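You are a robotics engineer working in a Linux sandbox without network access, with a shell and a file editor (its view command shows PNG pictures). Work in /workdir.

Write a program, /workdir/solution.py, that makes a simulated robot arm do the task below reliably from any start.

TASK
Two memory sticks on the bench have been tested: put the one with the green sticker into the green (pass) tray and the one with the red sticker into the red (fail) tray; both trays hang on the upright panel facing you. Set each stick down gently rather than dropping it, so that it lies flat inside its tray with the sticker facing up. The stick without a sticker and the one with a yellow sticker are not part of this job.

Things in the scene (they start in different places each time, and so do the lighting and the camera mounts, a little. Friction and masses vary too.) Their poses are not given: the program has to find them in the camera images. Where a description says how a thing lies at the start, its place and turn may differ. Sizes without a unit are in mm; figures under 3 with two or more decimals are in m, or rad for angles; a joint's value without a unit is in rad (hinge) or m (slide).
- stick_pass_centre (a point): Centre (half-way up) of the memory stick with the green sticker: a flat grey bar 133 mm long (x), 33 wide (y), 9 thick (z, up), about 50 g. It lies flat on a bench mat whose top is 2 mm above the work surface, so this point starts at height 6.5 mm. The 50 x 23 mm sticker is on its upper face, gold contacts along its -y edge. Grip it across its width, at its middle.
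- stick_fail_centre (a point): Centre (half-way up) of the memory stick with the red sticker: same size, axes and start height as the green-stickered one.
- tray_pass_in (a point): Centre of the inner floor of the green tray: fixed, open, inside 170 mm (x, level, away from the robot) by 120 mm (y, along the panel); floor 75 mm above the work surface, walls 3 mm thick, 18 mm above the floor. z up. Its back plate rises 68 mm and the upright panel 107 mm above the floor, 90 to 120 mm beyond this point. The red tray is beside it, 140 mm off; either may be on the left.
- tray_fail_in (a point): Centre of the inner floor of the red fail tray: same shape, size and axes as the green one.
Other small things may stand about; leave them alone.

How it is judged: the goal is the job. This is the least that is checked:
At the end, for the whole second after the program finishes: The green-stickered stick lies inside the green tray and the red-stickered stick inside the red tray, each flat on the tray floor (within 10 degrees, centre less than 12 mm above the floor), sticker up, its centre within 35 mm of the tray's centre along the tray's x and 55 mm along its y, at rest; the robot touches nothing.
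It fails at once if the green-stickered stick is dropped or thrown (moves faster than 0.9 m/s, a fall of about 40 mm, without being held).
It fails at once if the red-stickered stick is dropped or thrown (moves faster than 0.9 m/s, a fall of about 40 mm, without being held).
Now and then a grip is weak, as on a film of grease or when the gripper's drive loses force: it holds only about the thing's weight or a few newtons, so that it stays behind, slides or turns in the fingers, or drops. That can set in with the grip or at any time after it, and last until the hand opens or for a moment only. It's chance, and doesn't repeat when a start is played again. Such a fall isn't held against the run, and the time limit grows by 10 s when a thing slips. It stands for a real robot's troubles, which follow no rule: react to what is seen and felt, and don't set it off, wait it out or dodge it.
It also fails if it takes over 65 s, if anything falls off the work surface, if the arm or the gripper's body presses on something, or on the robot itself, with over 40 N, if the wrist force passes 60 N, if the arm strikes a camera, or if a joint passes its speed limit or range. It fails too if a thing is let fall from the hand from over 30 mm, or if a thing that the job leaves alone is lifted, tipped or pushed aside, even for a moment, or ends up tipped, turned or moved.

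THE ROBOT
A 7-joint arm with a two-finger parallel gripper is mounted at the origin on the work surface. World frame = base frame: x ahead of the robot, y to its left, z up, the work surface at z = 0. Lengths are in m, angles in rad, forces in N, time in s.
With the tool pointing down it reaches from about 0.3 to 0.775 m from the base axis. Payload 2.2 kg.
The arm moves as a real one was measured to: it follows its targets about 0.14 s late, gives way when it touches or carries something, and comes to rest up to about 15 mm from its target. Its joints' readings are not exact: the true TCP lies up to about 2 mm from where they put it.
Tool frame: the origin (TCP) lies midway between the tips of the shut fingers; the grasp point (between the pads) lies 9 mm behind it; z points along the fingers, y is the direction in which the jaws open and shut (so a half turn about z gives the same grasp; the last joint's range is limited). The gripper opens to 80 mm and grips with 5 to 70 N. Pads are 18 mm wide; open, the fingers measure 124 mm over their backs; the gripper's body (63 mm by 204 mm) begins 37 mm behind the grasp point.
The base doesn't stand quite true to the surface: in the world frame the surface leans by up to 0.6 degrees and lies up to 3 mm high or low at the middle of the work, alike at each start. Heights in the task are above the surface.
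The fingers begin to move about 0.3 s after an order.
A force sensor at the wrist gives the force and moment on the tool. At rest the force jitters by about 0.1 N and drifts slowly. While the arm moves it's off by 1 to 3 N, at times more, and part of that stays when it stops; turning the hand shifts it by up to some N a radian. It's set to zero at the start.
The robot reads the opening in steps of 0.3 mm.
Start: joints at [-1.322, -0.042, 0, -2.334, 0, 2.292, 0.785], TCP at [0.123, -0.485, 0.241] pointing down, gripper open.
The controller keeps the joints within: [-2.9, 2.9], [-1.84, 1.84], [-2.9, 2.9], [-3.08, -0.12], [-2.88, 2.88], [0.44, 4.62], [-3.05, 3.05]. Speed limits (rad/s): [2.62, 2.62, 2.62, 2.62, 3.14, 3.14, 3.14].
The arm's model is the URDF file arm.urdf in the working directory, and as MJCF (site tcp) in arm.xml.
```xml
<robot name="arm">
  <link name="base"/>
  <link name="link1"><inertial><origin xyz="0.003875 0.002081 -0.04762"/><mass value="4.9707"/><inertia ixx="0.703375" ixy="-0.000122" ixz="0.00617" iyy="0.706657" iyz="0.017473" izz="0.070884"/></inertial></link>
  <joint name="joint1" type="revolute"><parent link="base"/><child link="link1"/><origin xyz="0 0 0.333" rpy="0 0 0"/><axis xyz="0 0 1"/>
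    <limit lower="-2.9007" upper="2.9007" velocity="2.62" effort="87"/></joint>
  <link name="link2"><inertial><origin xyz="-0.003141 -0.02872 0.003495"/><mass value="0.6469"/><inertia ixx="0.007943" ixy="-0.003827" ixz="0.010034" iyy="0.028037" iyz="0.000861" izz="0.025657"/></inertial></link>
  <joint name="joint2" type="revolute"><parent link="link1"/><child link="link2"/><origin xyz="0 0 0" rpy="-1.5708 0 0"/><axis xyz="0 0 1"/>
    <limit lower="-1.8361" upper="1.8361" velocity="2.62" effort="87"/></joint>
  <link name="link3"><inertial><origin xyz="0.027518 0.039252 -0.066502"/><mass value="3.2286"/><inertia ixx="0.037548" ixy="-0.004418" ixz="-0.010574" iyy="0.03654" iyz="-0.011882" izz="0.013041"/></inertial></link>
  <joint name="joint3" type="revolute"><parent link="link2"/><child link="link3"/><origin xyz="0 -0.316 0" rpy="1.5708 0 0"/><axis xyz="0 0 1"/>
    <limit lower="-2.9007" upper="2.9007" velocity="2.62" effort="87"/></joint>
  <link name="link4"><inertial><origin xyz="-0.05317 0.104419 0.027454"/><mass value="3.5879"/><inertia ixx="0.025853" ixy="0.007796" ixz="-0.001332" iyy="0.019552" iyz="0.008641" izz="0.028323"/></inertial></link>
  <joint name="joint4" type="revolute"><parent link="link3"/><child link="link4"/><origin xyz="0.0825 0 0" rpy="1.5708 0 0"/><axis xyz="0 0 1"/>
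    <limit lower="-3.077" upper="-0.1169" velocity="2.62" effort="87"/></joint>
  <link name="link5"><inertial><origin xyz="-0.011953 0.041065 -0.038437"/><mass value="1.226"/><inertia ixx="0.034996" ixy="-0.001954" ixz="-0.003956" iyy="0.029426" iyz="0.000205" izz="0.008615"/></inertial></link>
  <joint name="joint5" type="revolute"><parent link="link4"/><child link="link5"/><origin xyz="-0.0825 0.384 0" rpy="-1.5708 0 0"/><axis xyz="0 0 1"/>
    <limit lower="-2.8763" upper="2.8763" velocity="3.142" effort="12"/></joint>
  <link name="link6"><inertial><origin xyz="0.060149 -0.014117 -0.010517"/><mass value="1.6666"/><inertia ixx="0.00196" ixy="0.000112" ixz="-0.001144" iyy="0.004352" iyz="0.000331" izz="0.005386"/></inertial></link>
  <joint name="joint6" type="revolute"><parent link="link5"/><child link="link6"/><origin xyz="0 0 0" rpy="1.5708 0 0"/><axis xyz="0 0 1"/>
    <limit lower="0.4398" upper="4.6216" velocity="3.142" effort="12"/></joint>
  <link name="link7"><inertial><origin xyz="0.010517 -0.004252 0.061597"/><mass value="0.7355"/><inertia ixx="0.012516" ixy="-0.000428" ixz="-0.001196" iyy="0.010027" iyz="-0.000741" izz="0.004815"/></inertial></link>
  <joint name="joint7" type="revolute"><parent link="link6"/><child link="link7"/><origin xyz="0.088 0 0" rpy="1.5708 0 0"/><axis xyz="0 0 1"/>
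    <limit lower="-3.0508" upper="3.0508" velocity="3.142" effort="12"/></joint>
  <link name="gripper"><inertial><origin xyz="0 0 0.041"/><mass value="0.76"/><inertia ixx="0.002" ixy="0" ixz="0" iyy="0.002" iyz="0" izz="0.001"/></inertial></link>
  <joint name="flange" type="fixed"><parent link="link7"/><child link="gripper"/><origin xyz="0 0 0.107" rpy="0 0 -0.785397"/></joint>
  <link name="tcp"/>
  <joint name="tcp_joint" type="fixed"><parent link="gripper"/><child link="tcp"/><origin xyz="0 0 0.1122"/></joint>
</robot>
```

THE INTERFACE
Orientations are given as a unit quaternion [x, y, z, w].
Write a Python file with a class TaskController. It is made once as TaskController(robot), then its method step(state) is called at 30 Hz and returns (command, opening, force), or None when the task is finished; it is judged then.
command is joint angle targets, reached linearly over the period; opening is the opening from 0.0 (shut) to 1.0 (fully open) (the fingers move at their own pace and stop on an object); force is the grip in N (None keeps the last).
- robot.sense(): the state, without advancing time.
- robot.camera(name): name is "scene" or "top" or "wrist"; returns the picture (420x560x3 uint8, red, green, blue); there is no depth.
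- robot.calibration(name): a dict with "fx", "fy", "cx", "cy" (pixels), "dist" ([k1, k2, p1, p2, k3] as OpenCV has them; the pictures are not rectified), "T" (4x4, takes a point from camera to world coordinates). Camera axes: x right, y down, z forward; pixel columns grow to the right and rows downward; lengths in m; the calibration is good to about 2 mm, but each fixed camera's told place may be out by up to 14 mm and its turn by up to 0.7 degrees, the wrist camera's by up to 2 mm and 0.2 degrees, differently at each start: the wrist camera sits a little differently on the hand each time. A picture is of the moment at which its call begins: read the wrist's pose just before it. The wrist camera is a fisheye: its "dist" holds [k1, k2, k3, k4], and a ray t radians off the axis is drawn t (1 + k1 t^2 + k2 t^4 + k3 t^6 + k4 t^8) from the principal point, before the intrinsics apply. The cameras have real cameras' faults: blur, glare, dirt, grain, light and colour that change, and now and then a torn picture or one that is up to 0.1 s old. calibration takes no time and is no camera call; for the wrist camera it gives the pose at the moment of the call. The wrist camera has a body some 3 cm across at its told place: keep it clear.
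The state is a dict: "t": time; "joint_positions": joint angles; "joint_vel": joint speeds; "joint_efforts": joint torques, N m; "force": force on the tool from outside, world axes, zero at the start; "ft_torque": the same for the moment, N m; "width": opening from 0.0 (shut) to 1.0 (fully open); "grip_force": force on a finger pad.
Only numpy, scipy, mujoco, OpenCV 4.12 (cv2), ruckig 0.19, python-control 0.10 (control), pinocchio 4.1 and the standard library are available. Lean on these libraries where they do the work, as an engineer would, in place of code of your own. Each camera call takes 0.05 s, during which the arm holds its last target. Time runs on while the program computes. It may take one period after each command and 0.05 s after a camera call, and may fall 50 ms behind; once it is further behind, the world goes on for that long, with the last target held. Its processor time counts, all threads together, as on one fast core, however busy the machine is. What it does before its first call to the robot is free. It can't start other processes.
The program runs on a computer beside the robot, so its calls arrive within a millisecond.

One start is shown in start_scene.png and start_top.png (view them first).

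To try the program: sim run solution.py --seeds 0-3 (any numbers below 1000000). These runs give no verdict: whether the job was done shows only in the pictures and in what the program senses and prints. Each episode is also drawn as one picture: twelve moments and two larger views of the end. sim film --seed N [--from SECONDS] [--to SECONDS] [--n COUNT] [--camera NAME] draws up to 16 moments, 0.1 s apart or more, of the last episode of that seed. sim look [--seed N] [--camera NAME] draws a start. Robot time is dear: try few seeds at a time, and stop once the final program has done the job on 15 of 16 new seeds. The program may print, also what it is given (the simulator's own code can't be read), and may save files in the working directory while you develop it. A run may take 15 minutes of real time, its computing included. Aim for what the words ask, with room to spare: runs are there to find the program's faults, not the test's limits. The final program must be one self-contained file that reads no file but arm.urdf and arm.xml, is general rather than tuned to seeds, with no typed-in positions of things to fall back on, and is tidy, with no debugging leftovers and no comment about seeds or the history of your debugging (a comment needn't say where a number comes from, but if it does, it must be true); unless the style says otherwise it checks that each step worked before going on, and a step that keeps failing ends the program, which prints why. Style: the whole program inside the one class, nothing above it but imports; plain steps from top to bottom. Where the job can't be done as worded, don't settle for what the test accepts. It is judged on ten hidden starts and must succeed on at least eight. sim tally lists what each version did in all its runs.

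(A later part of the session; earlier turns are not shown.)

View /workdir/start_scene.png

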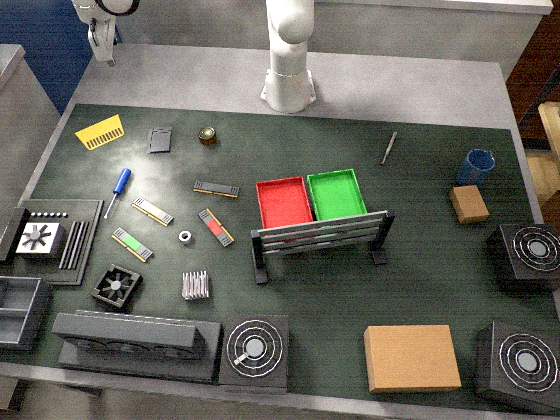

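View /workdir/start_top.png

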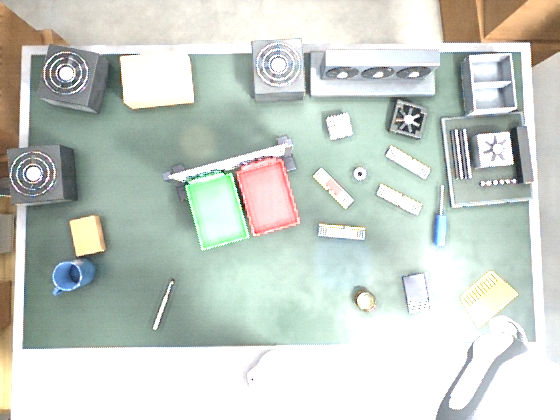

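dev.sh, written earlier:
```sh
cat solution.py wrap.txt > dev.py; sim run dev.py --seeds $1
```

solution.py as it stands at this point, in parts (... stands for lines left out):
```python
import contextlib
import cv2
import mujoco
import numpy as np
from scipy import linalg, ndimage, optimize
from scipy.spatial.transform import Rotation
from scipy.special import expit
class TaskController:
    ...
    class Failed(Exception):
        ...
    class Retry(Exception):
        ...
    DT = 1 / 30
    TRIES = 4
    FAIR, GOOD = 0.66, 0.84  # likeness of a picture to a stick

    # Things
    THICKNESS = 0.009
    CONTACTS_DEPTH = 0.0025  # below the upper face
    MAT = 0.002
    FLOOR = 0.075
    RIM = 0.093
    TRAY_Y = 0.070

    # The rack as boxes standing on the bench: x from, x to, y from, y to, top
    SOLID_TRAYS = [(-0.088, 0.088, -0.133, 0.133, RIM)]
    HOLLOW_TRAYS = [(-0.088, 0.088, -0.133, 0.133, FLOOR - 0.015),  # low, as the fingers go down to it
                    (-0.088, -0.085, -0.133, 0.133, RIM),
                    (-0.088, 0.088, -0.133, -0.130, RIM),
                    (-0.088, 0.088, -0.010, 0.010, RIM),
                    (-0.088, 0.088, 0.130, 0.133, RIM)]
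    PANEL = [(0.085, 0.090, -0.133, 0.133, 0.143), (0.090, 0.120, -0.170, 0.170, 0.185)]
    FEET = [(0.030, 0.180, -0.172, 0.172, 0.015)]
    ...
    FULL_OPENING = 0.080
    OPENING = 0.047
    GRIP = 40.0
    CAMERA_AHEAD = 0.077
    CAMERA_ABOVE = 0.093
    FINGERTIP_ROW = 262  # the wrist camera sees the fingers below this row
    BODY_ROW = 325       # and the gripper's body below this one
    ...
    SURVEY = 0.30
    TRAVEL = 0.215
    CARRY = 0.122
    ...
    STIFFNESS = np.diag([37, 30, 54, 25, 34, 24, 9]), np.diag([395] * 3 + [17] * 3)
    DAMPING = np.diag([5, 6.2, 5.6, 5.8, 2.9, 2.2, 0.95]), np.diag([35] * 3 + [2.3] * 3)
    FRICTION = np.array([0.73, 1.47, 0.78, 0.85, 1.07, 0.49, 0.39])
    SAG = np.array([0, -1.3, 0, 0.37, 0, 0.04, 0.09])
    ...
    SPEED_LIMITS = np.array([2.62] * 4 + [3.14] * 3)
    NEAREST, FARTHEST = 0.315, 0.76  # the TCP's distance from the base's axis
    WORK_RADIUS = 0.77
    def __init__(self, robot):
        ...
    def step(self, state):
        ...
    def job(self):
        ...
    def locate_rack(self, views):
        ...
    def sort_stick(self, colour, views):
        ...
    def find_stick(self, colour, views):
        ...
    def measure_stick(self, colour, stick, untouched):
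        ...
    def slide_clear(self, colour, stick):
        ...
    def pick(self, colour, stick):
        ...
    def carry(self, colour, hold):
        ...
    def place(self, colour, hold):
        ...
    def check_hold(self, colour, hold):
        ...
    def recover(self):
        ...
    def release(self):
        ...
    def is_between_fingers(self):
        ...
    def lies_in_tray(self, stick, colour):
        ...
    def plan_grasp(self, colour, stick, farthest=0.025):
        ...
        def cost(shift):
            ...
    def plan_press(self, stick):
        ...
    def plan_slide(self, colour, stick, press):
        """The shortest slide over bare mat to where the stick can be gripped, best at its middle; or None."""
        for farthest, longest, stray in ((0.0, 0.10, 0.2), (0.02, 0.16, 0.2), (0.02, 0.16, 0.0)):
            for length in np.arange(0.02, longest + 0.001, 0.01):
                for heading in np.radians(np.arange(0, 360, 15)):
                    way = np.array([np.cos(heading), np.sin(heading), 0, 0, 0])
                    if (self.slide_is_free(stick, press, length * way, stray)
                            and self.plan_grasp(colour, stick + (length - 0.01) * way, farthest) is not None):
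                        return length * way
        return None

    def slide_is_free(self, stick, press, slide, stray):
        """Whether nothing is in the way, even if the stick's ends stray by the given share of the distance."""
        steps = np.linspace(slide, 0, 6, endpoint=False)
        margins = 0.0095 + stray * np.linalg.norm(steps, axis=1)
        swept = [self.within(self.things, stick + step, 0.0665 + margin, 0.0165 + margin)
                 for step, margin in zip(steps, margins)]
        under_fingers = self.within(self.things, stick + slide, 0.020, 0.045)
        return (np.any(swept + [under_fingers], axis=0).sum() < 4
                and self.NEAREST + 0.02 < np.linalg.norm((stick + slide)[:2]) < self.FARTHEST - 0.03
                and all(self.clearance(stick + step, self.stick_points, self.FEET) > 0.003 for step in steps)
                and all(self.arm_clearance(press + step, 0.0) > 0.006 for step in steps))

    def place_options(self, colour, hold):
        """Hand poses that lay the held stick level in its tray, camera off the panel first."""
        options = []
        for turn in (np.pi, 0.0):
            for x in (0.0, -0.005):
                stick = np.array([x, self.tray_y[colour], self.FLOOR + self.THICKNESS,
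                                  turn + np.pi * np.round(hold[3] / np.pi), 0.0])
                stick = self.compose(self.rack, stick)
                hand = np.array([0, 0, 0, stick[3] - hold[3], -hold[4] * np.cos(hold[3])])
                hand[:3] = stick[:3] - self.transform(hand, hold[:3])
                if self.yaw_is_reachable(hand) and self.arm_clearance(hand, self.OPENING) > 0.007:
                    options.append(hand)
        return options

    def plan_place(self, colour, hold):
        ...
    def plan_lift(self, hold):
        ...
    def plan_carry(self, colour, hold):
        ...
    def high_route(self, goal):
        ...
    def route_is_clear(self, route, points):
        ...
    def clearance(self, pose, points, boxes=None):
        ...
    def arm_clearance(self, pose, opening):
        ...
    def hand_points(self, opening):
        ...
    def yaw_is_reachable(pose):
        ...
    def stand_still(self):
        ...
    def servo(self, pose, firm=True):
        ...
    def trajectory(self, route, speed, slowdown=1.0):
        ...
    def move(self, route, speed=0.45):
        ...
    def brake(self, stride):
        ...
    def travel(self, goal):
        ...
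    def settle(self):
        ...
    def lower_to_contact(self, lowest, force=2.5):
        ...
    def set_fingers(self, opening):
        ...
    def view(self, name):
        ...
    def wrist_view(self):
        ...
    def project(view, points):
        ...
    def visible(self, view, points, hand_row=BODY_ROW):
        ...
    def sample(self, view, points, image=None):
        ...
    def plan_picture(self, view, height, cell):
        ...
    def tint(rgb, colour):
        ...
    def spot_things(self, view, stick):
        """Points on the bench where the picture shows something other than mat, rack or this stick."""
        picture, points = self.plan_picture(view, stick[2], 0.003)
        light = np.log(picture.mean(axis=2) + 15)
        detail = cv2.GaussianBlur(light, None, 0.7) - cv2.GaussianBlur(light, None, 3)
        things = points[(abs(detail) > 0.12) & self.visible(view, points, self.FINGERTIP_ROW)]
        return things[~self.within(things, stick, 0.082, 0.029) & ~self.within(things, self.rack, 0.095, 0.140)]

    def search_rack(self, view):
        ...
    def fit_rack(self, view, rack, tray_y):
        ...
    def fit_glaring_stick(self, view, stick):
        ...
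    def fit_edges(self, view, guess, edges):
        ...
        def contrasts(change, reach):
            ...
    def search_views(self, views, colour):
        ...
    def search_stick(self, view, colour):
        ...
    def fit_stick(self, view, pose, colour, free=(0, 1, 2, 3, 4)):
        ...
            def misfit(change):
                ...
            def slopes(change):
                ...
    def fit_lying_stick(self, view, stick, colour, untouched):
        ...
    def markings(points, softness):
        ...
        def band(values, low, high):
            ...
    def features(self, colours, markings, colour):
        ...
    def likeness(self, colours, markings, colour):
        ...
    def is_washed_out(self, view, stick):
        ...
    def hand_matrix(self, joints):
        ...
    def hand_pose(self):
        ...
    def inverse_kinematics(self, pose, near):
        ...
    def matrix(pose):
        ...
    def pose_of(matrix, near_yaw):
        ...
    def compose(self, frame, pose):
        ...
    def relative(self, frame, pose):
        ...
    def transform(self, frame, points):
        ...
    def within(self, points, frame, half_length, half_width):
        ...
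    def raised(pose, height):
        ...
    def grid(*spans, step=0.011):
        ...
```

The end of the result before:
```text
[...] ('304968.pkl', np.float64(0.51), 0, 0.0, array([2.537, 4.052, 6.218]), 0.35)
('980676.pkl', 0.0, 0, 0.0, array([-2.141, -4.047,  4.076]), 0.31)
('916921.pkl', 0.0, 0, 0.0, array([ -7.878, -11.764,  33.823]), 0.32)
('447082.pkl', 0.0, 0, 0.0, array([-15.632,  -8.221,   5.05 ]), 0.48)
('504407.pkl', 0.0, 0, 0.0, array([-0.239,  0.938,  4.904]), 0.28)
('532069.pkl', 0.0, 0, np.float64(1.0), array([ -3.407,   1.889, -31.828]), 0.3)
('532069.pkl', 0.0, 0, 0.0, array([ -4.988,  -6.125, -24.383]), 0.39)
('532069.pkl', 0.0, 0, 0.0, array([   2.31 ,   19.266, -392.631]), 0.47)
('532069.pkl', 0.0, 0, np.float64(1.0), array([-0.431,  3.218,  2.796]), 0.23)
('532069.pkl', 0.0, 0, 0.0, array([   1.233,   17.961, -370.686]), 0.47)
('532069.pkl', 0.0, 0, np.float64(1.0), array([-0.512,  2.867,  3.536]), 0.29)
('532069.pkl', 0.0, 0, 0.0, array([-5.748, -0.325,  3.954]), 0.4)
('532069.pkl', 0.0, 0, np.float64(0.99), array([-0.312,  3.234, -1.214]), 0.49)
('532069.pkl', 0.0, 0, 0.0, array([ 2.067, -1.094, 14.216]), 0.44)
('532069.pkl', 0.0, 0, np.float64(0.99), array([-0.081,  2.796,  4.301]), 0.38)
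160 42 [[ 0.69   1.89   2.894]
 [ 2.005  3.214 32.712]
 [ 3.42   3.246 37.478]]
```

```bash
cd /workdir && cat > o9.py <<'E'
import pickle,glob,time,cv2,numpy as np
from solution import TaskController as TC
np.set_printoptions(precision=3,suppress=True,linewidth=200)
c=TC(None); ims=[]
for f in sorted(glob.glob('data/run*')):
    if f[-10:-4] not in('701587','822319','304968','916921','447082','504407','532069'): continue
    log,V,fits=pickle.load(open(f,'rb')); last=None
    for v,p,r in fits:
        if r[1]>.66 or p[0]<.2 or abs(p[2]-.011)>1e-6 or (last is not None and (v['T']==last).all()): continue
        last=v['T']; v=dict(v,image=v['image'].astype('f4')); got={}
        fe=TC.fit_edges
        c.fit_edges=lambda *a: got.setdefault('r',fe(c,*a))
        o,sc=c.fit_glaring_stick(v,p); q,conf=got['r']; print(len(ims),f[-10:],q,conf,round(sc,2),c.is_washed_out(v,q))
        u,w=c.project(v,c.transform(q,np.array([[1,1,0],[-1,1,0],[-1,-1,0],[1,-1,0]])*[.0665,.0165,0]))
        m=np.array([u.mean(),w.mean()]); im=cv2.resize(cv2.getRectSubPix(v['image'][...,::-1].astype('u1'),(160,160),tuple(m)),None,fx=2,fy=2)
        for a in (np.c_[u,w]-m)*2+160: cv2.circle(im,tuple(map(int,a)),2,(0,0,255),-1)
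        ims.append(cv2.putText(im,'%d %.2f'%(len(ims),sc),(5,20),0,.7,(255,0,0),2))
ims=ims[:24]
while len(ims)%6: ims.append(ims[0]*0)
cv2.imwrite('m.png',np.vstack([np.hstack(ims[i:i+6]) for i in range(0,len(ims),6)]))
E
python3 o9.py
```

View /workdir/m.png

```text
0 701587.pkl [ 0.419 -0.383  0.011 -2.118  0.   ] [0.2   0.933 1.    0.7  ] 0.0 True
1 822319.pkl [ 0.663 -0.053  0.011 -0.345  0.   ] [0.    0.567 1.    0.833] 0.0 True
2 822319.pkl [ 0.662 -0.053  0.011 -0.345  0.   ] [0.    0.6   1.    0.833] 0.0 True
3 304968.pkl [ 0.663 -0.054  0.011 -0.347  0.   ] [0.  0.9 1.  0.8] 0.0 True
4 304968.pkl [ 0.663 -0.054  0.011 -0.343  0.   ] [0.167 1.    1.    0.967] 0.0 True
5 304968.pkl [ 0.608 -0.108  0.011 -0.488  0.   ] [0.    0.533 1.    1.   ] 0.0 True
6 304968.pkl [ 0.522 -0.291  0.011 -0.069  0.   ] [0.  0.7 1.  0.8] 0.0 True
7 916921.pkl [ 0.454 -0.393  0.011 -1.862  0.   ] [0.    0.567 1.    0.967] 0.0 True
8 447082.pkl [ 0.429 -0.38   0.011 -1.416  0.   ] [0.833 0.167 0.867 0.067] 0.0 True
9 504407.pkl [ 0.457 -0.394  0.011 -1.862  0.   ] [0.    0.667 1.    0.967] 0.0 True
10 532069.pkl [ 0.465 -0.087  0.011 -0.848  0.   ] [1. 1. 1. 1.] 1.0 True
11 532069.pkl [ 0.466 -0.087  0.011 -0.833  0.   ] [1.    0.533 0.133 1.   ] 0.0 True
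12 532069.pkl [ 0.446 -0.102  0.011 -0.963  0.   ] [0.733 0.233 0.5   0.233] 0.0 False
13 532069.pkl [ 0.443 -0.18   0.011 -1.083  0.   ] [1.    1.    1.    0.967] 0.99 True
14 532069.pkl [ 0.445 -0.182  0.011 -1.078  0.   ] [1.    0.6   0.    0.367] 0.0 True
15 532069.pkl [ 0.44  -0.185  0.011 -1.09   0.   ] [0.967 0.1   1.    1.   ] 0.0 True
16 532069.pkl [ 0.445 -0.179  0.011 -1.075  0.   ] [1. 1. 1. 1.] 1.0 True
17 532069.pkl [ 0.442 -0.181  0.011 -1.086  0.   ] [1.    1.    1.    0.967] 0.99 True
18 532069.pkl [ 0.444 -0.182  0.011 -1.076  0.   ] [1.    0.633 0.    0.4  ] 0.0 True
19 532069.pkl [ 0.44  -0.185  0.011 -1.09   0.   ] [1.    0.067 1.    1.   ] 0.0 True
20 532069.pkl [ 0.445 -0.179  0.011 -1.074  0.   ] [1. 1. 1. 1.] 1.0 True
21 532069.pkl [ 0.443 -0.18   0.011  2.059  0.   ] [0.967 0.967 1.    1.   ] 0.98 True
22 532069.pkl [ 0.444 -0.182  0.011  2.071  0.   ] [0.    0.367 1.    0.5  ] 0.0 True
23 532069.pkl [ 0.44  -0.185  0.011  2.056  0.   ] [0.967 1.    1.    0.1  ] 0.0 True
24 532069.pkl [ 0.445 -0.179  0.011  2.063  0.   ] [0.967 1.    1.    1.   ] 0.99 True
25 532069.pkl [ 0.443 -0.181  0.011 -1.086  0.   ] [1.    1.    1.    0.967] 0.99 True
26 532069.pkl [ 0.444 -0.182  0.011 -1.066  0.   ] [1.    0.667 0.    0.4  ] 0.0 True
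27 532069.pkl [ 0.44  -0.185  0.011 -1.09   0.   ] [1.    0.    0.933 1.   ] 0.0 True
28 532069.pkl [ 0.445 -0.18   0.011 -1.075  0.   ] [1. 1. 1. 1.] 1.0 True
```

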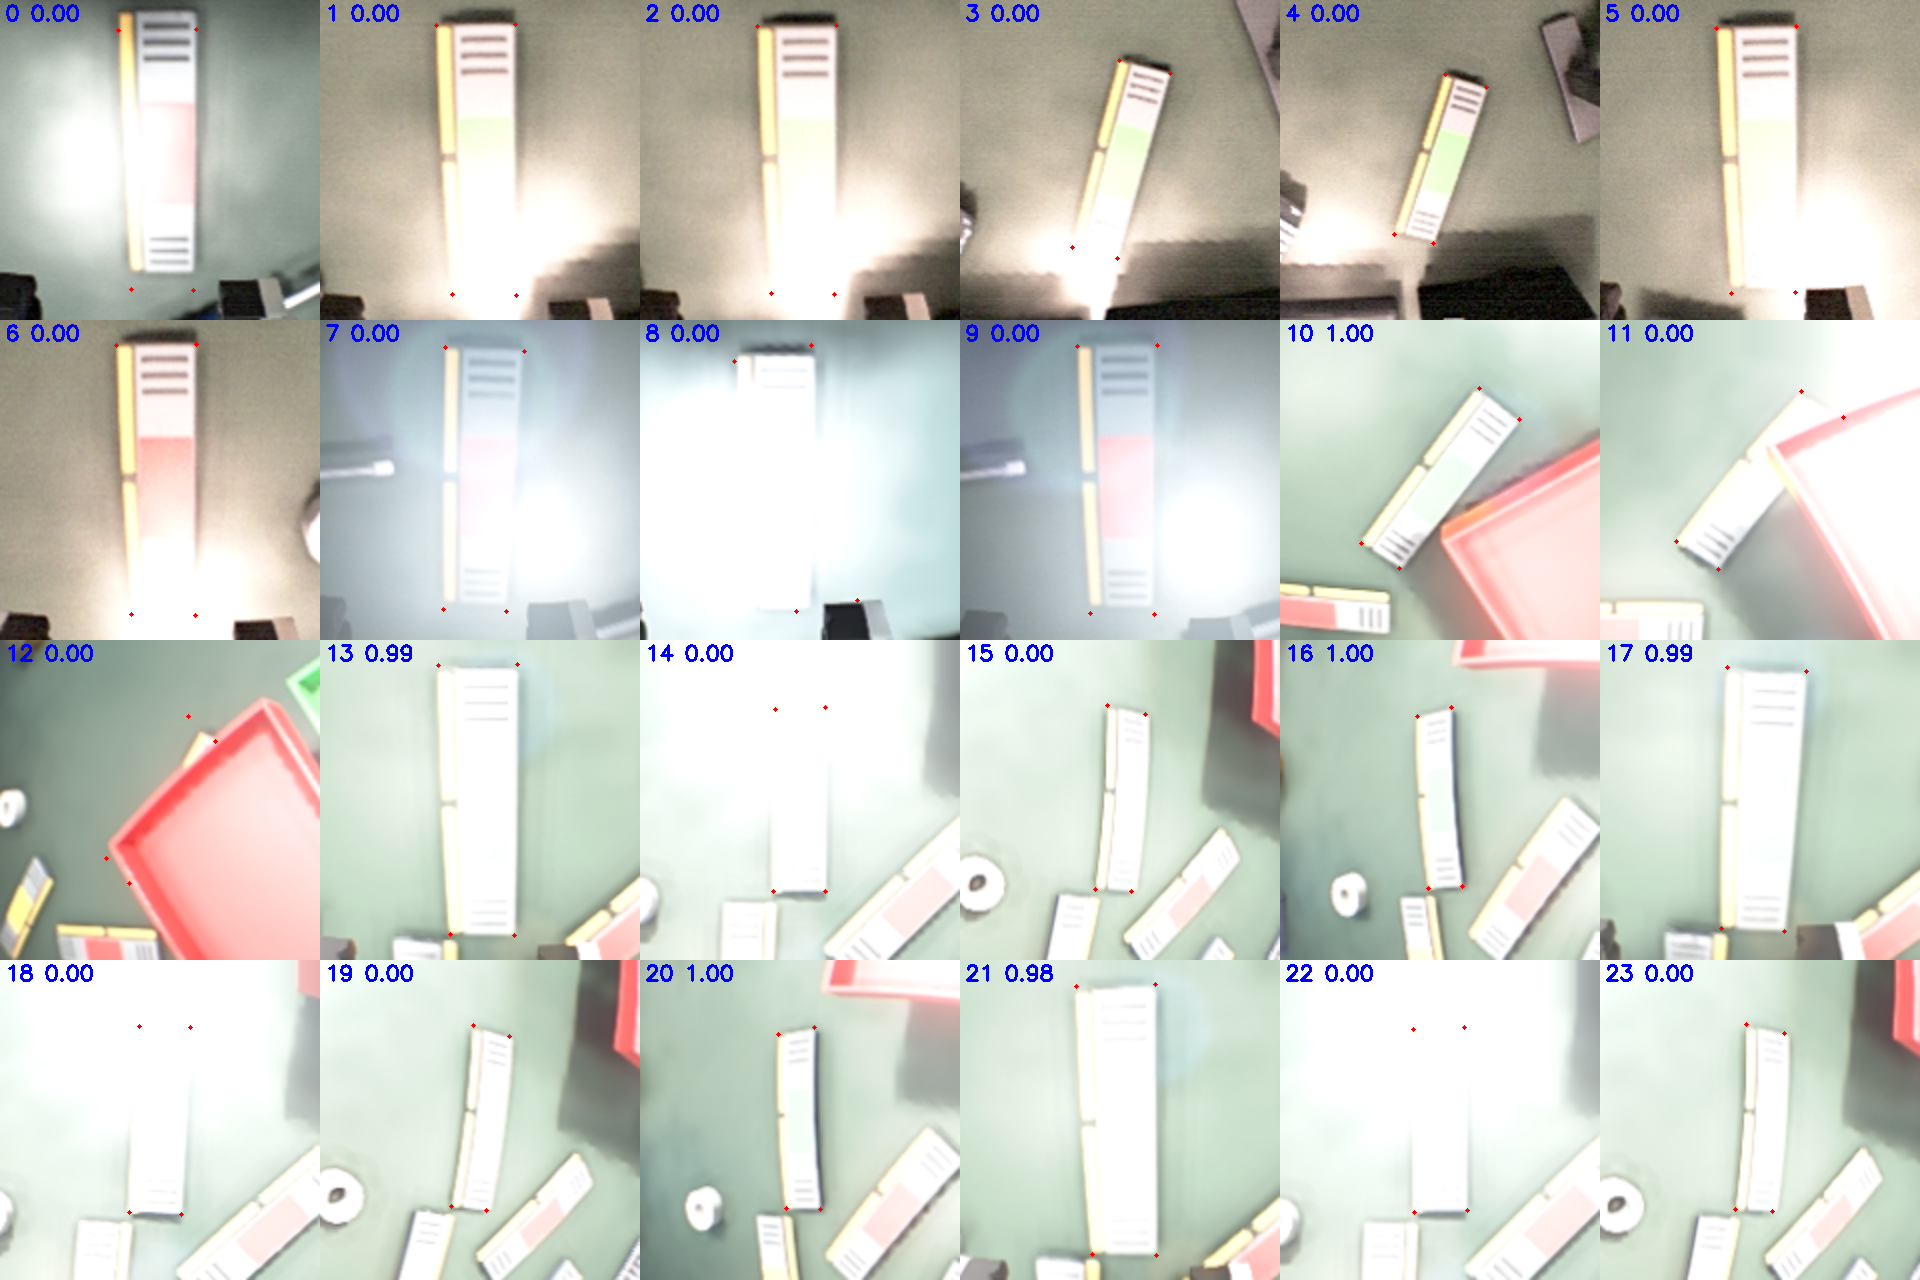

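```bash
cd /workdir && sh dev.sh 5007 2>&1 | cut -c1-170 | tail -60
```

```text
seed 5007: ran (49.56 s, 3.08 s of it while the program computed)
  peaks (forces smoothed over 0.04 s; joint_speed as a share of its limit): {'wrist_N': 13.34, 'joint_speed': 0.71}
  printed:
    3.3 rack [0.488  0.075  0.     0.4189 0.    ] (array([0.515 , 0.0741, 0.    , 0.3227, 0.    ]), np.float64(0.9833333333333334)) {'green': 0.07, 'red': -0.07}
    3.3 search green wrist (array([0.6028, 0.3273, 0.011 , 1.9213, 0.    ]), np.float64(0.4951147398642469))
    3.3 search green wrist (array([ 0.7454, -0.1056,  0.011 , -1.644 ,  0.    ]), np.float64(0.42217549372104846))
    3.3 search green scene (array([0.4278, 0.0708, 0.084 , 0.3296, 0.    ]), np.float64(0.5515319971750312))
    3.3 search green top (array([ 0.458 , -0.0917,  0.011 , -0.841 ,  0.    ]), np.float64(0.6863816049008211))
    6.7 fit green [ 0.458  -0.0917  0.011  -0.841   0.    ] -> [ 0.464  -0.0893  0.011  -0.8484  0.    ] 0.00
    press [ 0.4848 -0.1098  0.0133  1.8935 -0.2618] stick [ 0.465  -0.0873  0.011  -0.8479  0.    ]
    slide [-0.1063 -0.0285  0.      0.      0.    ]
    10.6 contact True low 0.0053 at [ 0.4849 -0.1098  0.0092  1.8941 -0.2623] err [0. 0. 0. 0. 0.]
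    13.7 search green wrist (array([ 0.3966, -0.1117,  0.011 , -1.8249,  0.    ]), np.float64(0.8933888384956369))
    18.9 fit green [ 0.3966 -0.1117  0.011  -1.8249  0.    ] -> [ 0.4029 -0.1047  0.003  -1.7999 -0.0479] 0.00
    18.9 fit green [ 0.4029 -0.1047  0.011  -1.7999  0.    ] -> [ 0.4012 -0.112   0.011  -1.8077  0.    ] 0.00
    18.9 search green wrist (array([ 0.6446, -0.2928,  0.011 , -1.6255,  0.    ]), np.float64(0.5115174239789625))
    20.7 fit green [ 0.3966 -0.1117  0.011  -1.8249  0.    ] -> [ 0.4018 -0.1052  0.0324 -1.8072  0.1772] 0.00
    hold [-0.     0.     0.009  0.     0.   ] things near 0
    24.1 contact True low -0.0060 at [ 0.4023 -0.11   -0.0006 -1.8255 -0.0003] err [0. 0. 0. 0. 0.]
    24.7 fingers 32.3 40.0 F [-0.5029 -0.5695 -0.2073]
    25.6 fit green [-0.     0.     0.009  0.     0.   ] -> [0.0027 0.0023 0.009  0.0047 0.    ] 0.92
    29.6 fit green [0.    0.    0.009 0.    0.   ] -> [0.0027 0.0024 0.009  0.0063 0.    ] 0.91
    31.9 contact True low 0.0630 at [0.4927 0.1405 0.0724 3.4632 0.0007] err [0. 0. 0. 0. 0.]
    32.6 fingers 46.8 0.6 F [-2.3891 -2.2145  1.345 ]
    33.4 fit green [0.4927 0.1405 0.0814 3.4632 0.0007] -> [ 0.5269  0.1482  0.0489  3.4484 -0.5992] 0.52
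    34.2 fit green [0.4927 0.1405 0.0814 3.4632 0.0007] -> [ 0.4997  0.1391  0.0589  3.4688 -0.0735] 0.00
    Glare hides the green stick; it was felt to rest on the tray's floor.
    The green stick lies in its tray at 34.2 s.
    34.2 search red wrist (array([0.667 , 0.1389, 0.011 , 1.9244, 0.    ]), np.float64(0.5258605407173419))
    34.2 search red wrist (array([ 0.5388, -0.1987,  0.011 , -1.8375,  0.    ]), np.float64(0.9010233247570668))
    37.5 fit red [ 0.5388 -0.1987  0.011  -1.8375  0.    ] -> [ 0.5368 -0.199   0.011  -1.8456  0.    ] 0.00
    hold [ 0.     -0.      0.009  -3.1416 -0.    ] things near 0
    39.8 contact True low -0.0060 at [ 0.5409 -0.2027 -0.0016  1.3037 -0.0006] err [0. 0. 0. 0. 0.]
    40.4 fingers 32.3 40.0 F [-3.3458  3.0698  0.624 ]
    41.3 fit red [ 0.     -0.      0.009  -3.1416 -0.    ] -> [-0.005   0.0031  0.009  -3.1597  0.    ] 0.59
    41.3 fit red [ 0.      0.      0.009  -3.1416 -0.7   ] -> [-0.01    0.0033  0.009  -2.9921 -0.5557] 0.63
    41.3 fit red [ 0.      0.      0.009  -3.1416 -0.3   ] -> [-0.0075  0.0032  0.009  -3.0952 -0.232 ] 0.62
    41.3 fit red [ 0.      0.      0.009  -3.1416  0.3   ] -> [-0.008   0.0032  0.009  -3.1647  0.0727] 0.68
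    41.3 fit red [ 0.      0.      0.009  -3.1416  0.7   ] -> [-0.0259  0.0034  0.009  -3.3377  0.5623] 0.42
    43.3 fit red [ 0.     -0.      0.009  -3.1416 -0.    ] -> [-0.0026  0.003   0.009  -3.1361  0.    ] 0.90
    45.8 contact True low 0.0630 at [0.5373 0.0081 0.072  3.4652 0.0007] err [0. 0. 0. 0. 0.]
    46.4 fingers 46.8 0.4 F [-2.7669 -1.755   1.0752]
    47.2 fit red [ 0.5373  0.0081  0.081   0.3236 -0.0007] -> [0.5475 0.0087 0.0863 0.2925 0.2756] 0.46
    48.0 fit red [ 0.5373  0.0081  0.081   0.3236 -0.0007] -> [0.5381 0.0055 0.0896 0.3072 0.2116] 0.63
    Glare hides the red stick; it was felt to rest on the tray's floor.
    The red stick lies in its tray at 48.0 s.
    Done at 48.0 s.
seed 5007 drawn, picture: /workdir/pics/film_49_5007.png
1 run
```

View /workdir/pics/film_49_5007.png

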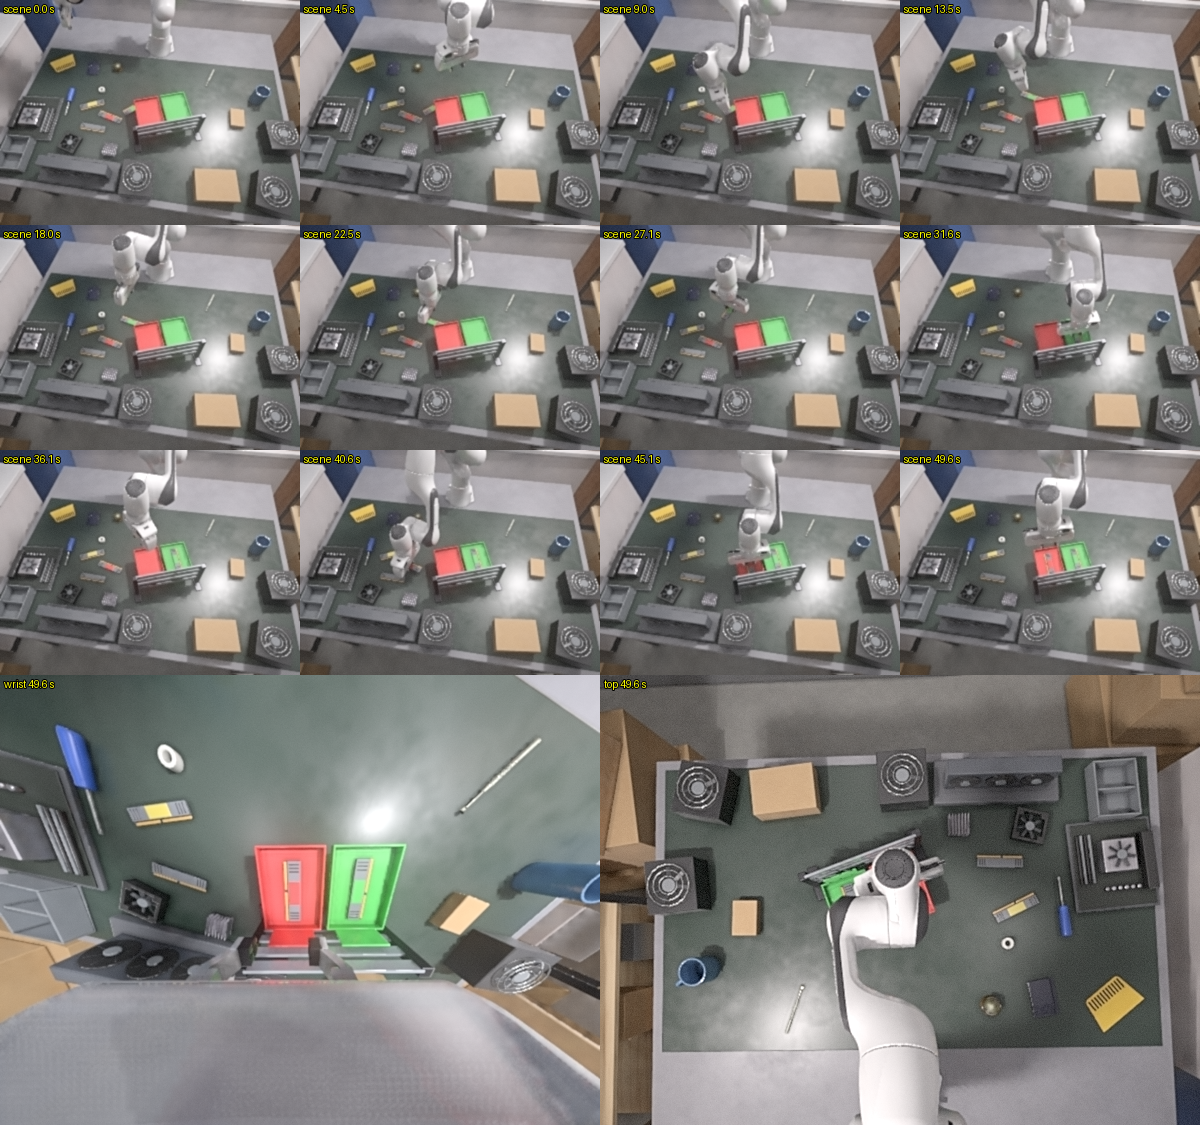

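```bash
cd /workdir && cat > o10.py <<'E'
import pickle,glob,numpy as np
np.set_printoptions(precision=3,suppress=True,linewidth=200)
for f in sorted(glob.glob('data/run*')):
    log,V,fits=pickle.load(open(f,'rb'))
    m=np.array([l[1][1]==0 and l[0]['width']<.05 and l[2][2]<.0165 for l in log])
    if not m.any(): continue
    idx=np.flatnonzero(m)
    for seg in np.split(idx,np.flatnonzero(np.diff(idx)>1)+1):
        a,b=log[seg[0]],log[seg[-1]]; sl=(b[2]-a[2])[:2]
        if np.linalg.norm(sl)<.01: continue
        F=[r[0] for v,p,r in fits if r[0][0]>.2 and abs(r[0][2]-.011)<.001]
        P=[p for v,p,r in fits if p[0]>.2 and abs(p[2]-.011)<.001]
        k=[i for i,q in enumerate(F) if np.linalg.norm(q[:2]-a[2][:2])<.06]
        if not k: continue
        s0=F[k[0]]; aft=[q for q in F[k[0]+1:] if np.linalg.norm(q[:2]-b[2][:2])<.06 and np.linalg.norm(q[:2]-s0[:2])>.012]
        if not aft: continue
        s1=aft[0]; r=a[2][:2]-s0[:2]; R=np.linalg.norm(r); L=np.linalg.norm(sl)
        phi=(np.arctan2(*r[::-1])-np.arctan2(*sl[::-1])+np.pi)%(2*np.pi)-np.pi
        pred=2*np.arctan(np.tan(phi/2)*np.exp(-L*R/(.036**2+R*R)))-phi
        print(f[-10:],'r %.3f L %.3f phi %.2f pred %.2f obs %.2f'%(R,L,phi,pred,(s1[3]-s0[3]+np.pi/2)%np.pi-np.pi/2),'lean %.2f'%a[2][4])
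E
python3 o10.py
```

```text
425711.pkl r 0.000 L 0.099 phi 3.14 pred 0.00 obs 0.02 lean 0.00
488930.pkl r 0.000 L 0.100 phi 2.88 pred 0.00 obs -0.23 lean -0.44
541921.pkl r 0.000 L 0.040 phi 2.09 pred 0.00 obs -0.08 lean -0.26
201660.pkl r 0.000 L 0.100 phi 2.88 pred 0.00 obs 0.00 lean 0.00
304968.pkl r 0.007 L 0.080 phi 2.02 pred -0.39 obs -0.16 lean -0.26
385624.pkl r 0.020 L 0.029 phi -0.28 pred 0.08 obs -0.00 lean 0.00
605801.pkl r 0.000 L 0.039 phi 2.61 pred 0.00 obs 0.00 lean 0.00
760231.pkl r 0.000 L 0.050 phi 2.36 pred 0.00 obs -0.14 lean -0.26
408357.pkl r 0.000 L 0.049 phi -2.61 pred 0.00 obs -0.00 lean 0.00
408357.pkl r 0.000 L 0.060 phi -1.56 pred 0.00 obs 0.00 lean 0.00
499220.pkl r 0.000 L 0.090 phi 2.87 pred 0.00 obs -0.00 lean 0.00
916921.pkl r 0.000 L 0.040 phi -1.82 pred 0.00 obs 0.00 lean 0.00
504407.pkl r 0.000 L 0.040 phi -1.82 pred 0.00 obs 0.00 lean 0.00
532069.pkl r 0.013 L 0.100 phi 1.04 pred -0.56 obs -0.63 lean -0.44
805905.pkl r 0.029 L 0.110 phi 2.10 pred -1.35 obs -0.96 lean -0.26
```

```bash
cd /workdir && cat > e17.py <<'E'
exec(open('ed.py').read())
rep("((0.0, 0.10, 0.2), (0.02, 0.16, 0.2), (0.02, 0.16, 0.0))","((0.0, 0.10, 0.15), (0.02, 0.16, 0.15), (0.02, 0.16, 0.0))")
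block("        swept = [self.within(self.things, stick + step","        under_fingers",'''        swept = [self.within(self.things, pose, 0.0665 + margin, 0.0165 + margin)
                 for step, margin in zip(steps, margins) for pose in (stick + step, self.trail(stick, press, step))]
''')
rep('''    def place_options(''','''    def trail(self, stick, press, slide):
        """The stick's pose after the slide if it swings freely behind the fingertips."""
        lever = (press - stick)[:2]
        rate = np.linalg.norm(lever) / (lever @ lever + self.GYRATION ** 2)
        angle = np.arctan2(lever[1], lever[0]) - np.arctan2(slide[1], slide[0])
        turn = 2 * np.arctan(np.tan(angle / 2) * np.exp(-rate * np.linalg.norm(slide))) - angle
        pivot = np.r_[press[:2] + slide[:2], 0, turn, 0]
        return self.compose(pivot, np.r_[-lever, stick[2:]])

    def place_options(''')
rep('''    MAT = 0.002
''','''    GYRATION = 0.036  # mean distance of a stick's underside from its middle
    MAT = 0.002
''')
save()
E
python3 e17.py; awk 'length>120' solution.py; python3 - <<'E'
import numpy as np,time
from solution import TaskController as TC
c=TC(None)
st=np.array([0.465,-0.0873,0.011,-0.8479,0]);pr=np.array([0.4848,-0.1098,0.0133,1.8935,-0.2618])
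print(c.trail(st,pr,np.array([-0.1063,-0.0285,0,0,0])), c.trail(st,st,np.array([-0.1063,-0.0285,0,0,0])))
x,y=np.meshgrid(np.linspace(-.0665,.0665,200),np.linspace(-.0165,.0165,50)); print(np.hypot(x,y).mean())
import pickle,glob
log,V,fits=pickle.load(open(sorted(glob.glob('data/run*'))[-1],'rb'))
c.rack=np.array([0.515,0.0741,0,0.3227,0]); c.tray_y={'green':.07,'red':-.07}; v=dict(fits[0][0]); v['image']=v['image'].astype('f4')
c.things=c.spot_things(v,st); c.pose=pr; t=time.time(); print(len(c.things),c.plan_slide('green',st,pr),time.time()-t)
E
```

```text
[ 0.39593305 -0.11392012  0.011      -2.19031618 -0.        ] [ 0.3587 -0.1158  0.011  -0.8479 -0.    ]
0.03547322671134279
3255 [-0.10625184 -0.02847009  0.          0.          0.        ] 2.7164978981018066
```

```bash
cd /workdir && cat > prof.py <<'E'
import numpy as np,time,cProfile,pstats,pickle,glob
from solution import TaskController as TC
c=TC(None)
st=np.array([0.465,-0.0873,0.011,-0.8479,0]);pr=np.array([0.4848,-0.1098,0.0133,1.8935,-0.2618])
log,V,fits=pickle.load(open(sorted(glob.glob('data/run*'))[-1],'rb'))
c.rack=np.array([0.515,0.0741,0,0.3227,0]); c.tray_y={'green':.07,'red':-.07}; v=dict(fits[0][0]); v['image']=v['image'].astype('f4')
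c.things=c.spot_things(v,st); c.pose=pr
cProfile.run("print(c.plan_slide('green',st,pr))",'p.prof'); pstats.Stats('p.prof').sort_stats('cumtime').print_stats(10)
E
python3 prof.py | cut -c1-140
```

```text
[-0.10625184 -0.02847009  0.          0.          0.        ]
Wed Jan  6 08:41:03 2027    p.prof

         623187 function calls (623174 primitive calls) in 3.656 seconds

   Ordered by: cumulative time
   List reduced from 143 to 10 due to restriction <10>

   ncalls  tottime  percall  cumtime  percall filename:lineno(function)
        1    0.000    0.000    3.656    3.656 {built-in method builtins.exec}
        1    0.000    0.000    3.656    3.656 <string>:1(<module>)
        1    0.017    0.017    3.655    3.655 /workdir/solution.py:366(plan_slide)
      446    0.063    0.000    2.598    0.006 /workdir/solution.py:377(slide_is_free)
     1243    0.104    0.000    1.342    0.001 /workdir/solution.py:465(arm_clearance)
     2125    0.274    0.000    1.166    0.001 /workdir/solution.py:451(clearance)
       73    0.013    0.000    1.038    0.014 /workdir/solution.py:337(plan_grasp)
      294    0.003    0.000    0.887    0.003 {built-in method builtins.all}
     2676    0.135    0.000    0.791    0.000 /workdir/solution.py:389(trail)
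     6167    0.571    0.000    0.780    0.000 /workdir/solution.py:913(within)
```

```bash
cd /workdir && cat > e18.py <<'E'
exec(open('ed.py').read())
rep('''        """Points on the bench where the picture shows something other than mat, rack or this stick."""''','''        """Points near the stick where the picture shows something other than mat, rack or the stick."""''')
rep('''        things = points[(abs(detail) > 0.12) & self.visible(view, points, self.FINGERTIP_ROW)]
''','''        near = np.linalg.norm(points - stick[:3], axis=2) < 0.27
        things = points[(abs(detail) > 0.12) & near & self.visible(view, points, self.FINGERTIP_ROW)]
''')
save()
E
python3 e18.py; python3 prof.py | head -5; awk 'length>120' solution.py; sim run solution.py --seeds 6000-6003
```

```text
[-0.10625184 -0.02847009  0.          0.          0.        ]
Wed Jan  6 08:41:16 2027    p.prof

         623187 function calls (623174 primitive calls) in 2.214 seconds

seed 6000: ran (31.83 s, 0.67 s of it while the program computed)
  peaks (forces smoothed over 0.04 s; joint_speed as a share of its limit): {'wrist_N': 11.43, 'joint_speed': 0.7}
  printed:
    The green stick lies in its tray at 16.4 s.
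    The red stick lies in its tray at 30.4 s.
    Done at 30.4 s.
seed 6001: ran (36.41 s, 0.71 s of it while the program computed)
  peaks (forces smoothed over 0.04 s; joint_speed as a share of its limit): {'wrist_N': 11.83, 'joint_speed': 0.7}
  printed:
    The green stick lies in its tray at 16.8 s.
    The red stick lies in its tray at 35.0 s.
    Done at 35.0 s.
seed 6002: ran (32.86 s, 0.82 s of it while the program computed)
  peaks (forces smoothed over 0.04 s; joint_speed as a share of its limit): {'wrist_N': 11.65, 'joint_speed': 0.7}
  printed:
    The green stick lies in its tray at 17.0 s.
    The red stick lies in its tray at 31.4 s.
    Done at 31.4 s.
seed 6003: ran (38.72 s, 1.65 s of it while the program computed)
  peaks (forces smoothed over 0.04 s; joint_speed as a share of its limit): {'wrist_N': 8.87, 'joint_speed': 0.71}
  printed:
    The green stick lies in its tray at 24.7 s.
    The red stick lies in its tray at 37.3 s.
    Done at 37.3 s.
seed 6000 drawn, picture: /workdir/pics/film_53_6000.png
seed 6001 drawn, picture: /workdir/pics/film_53_6001.png
seed 6002 drawn, picture: /workdir/pics/film_53_6002.png
seed 6003 drawn, picture: /workdir/pics/film_53_6003.png
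4 run
```

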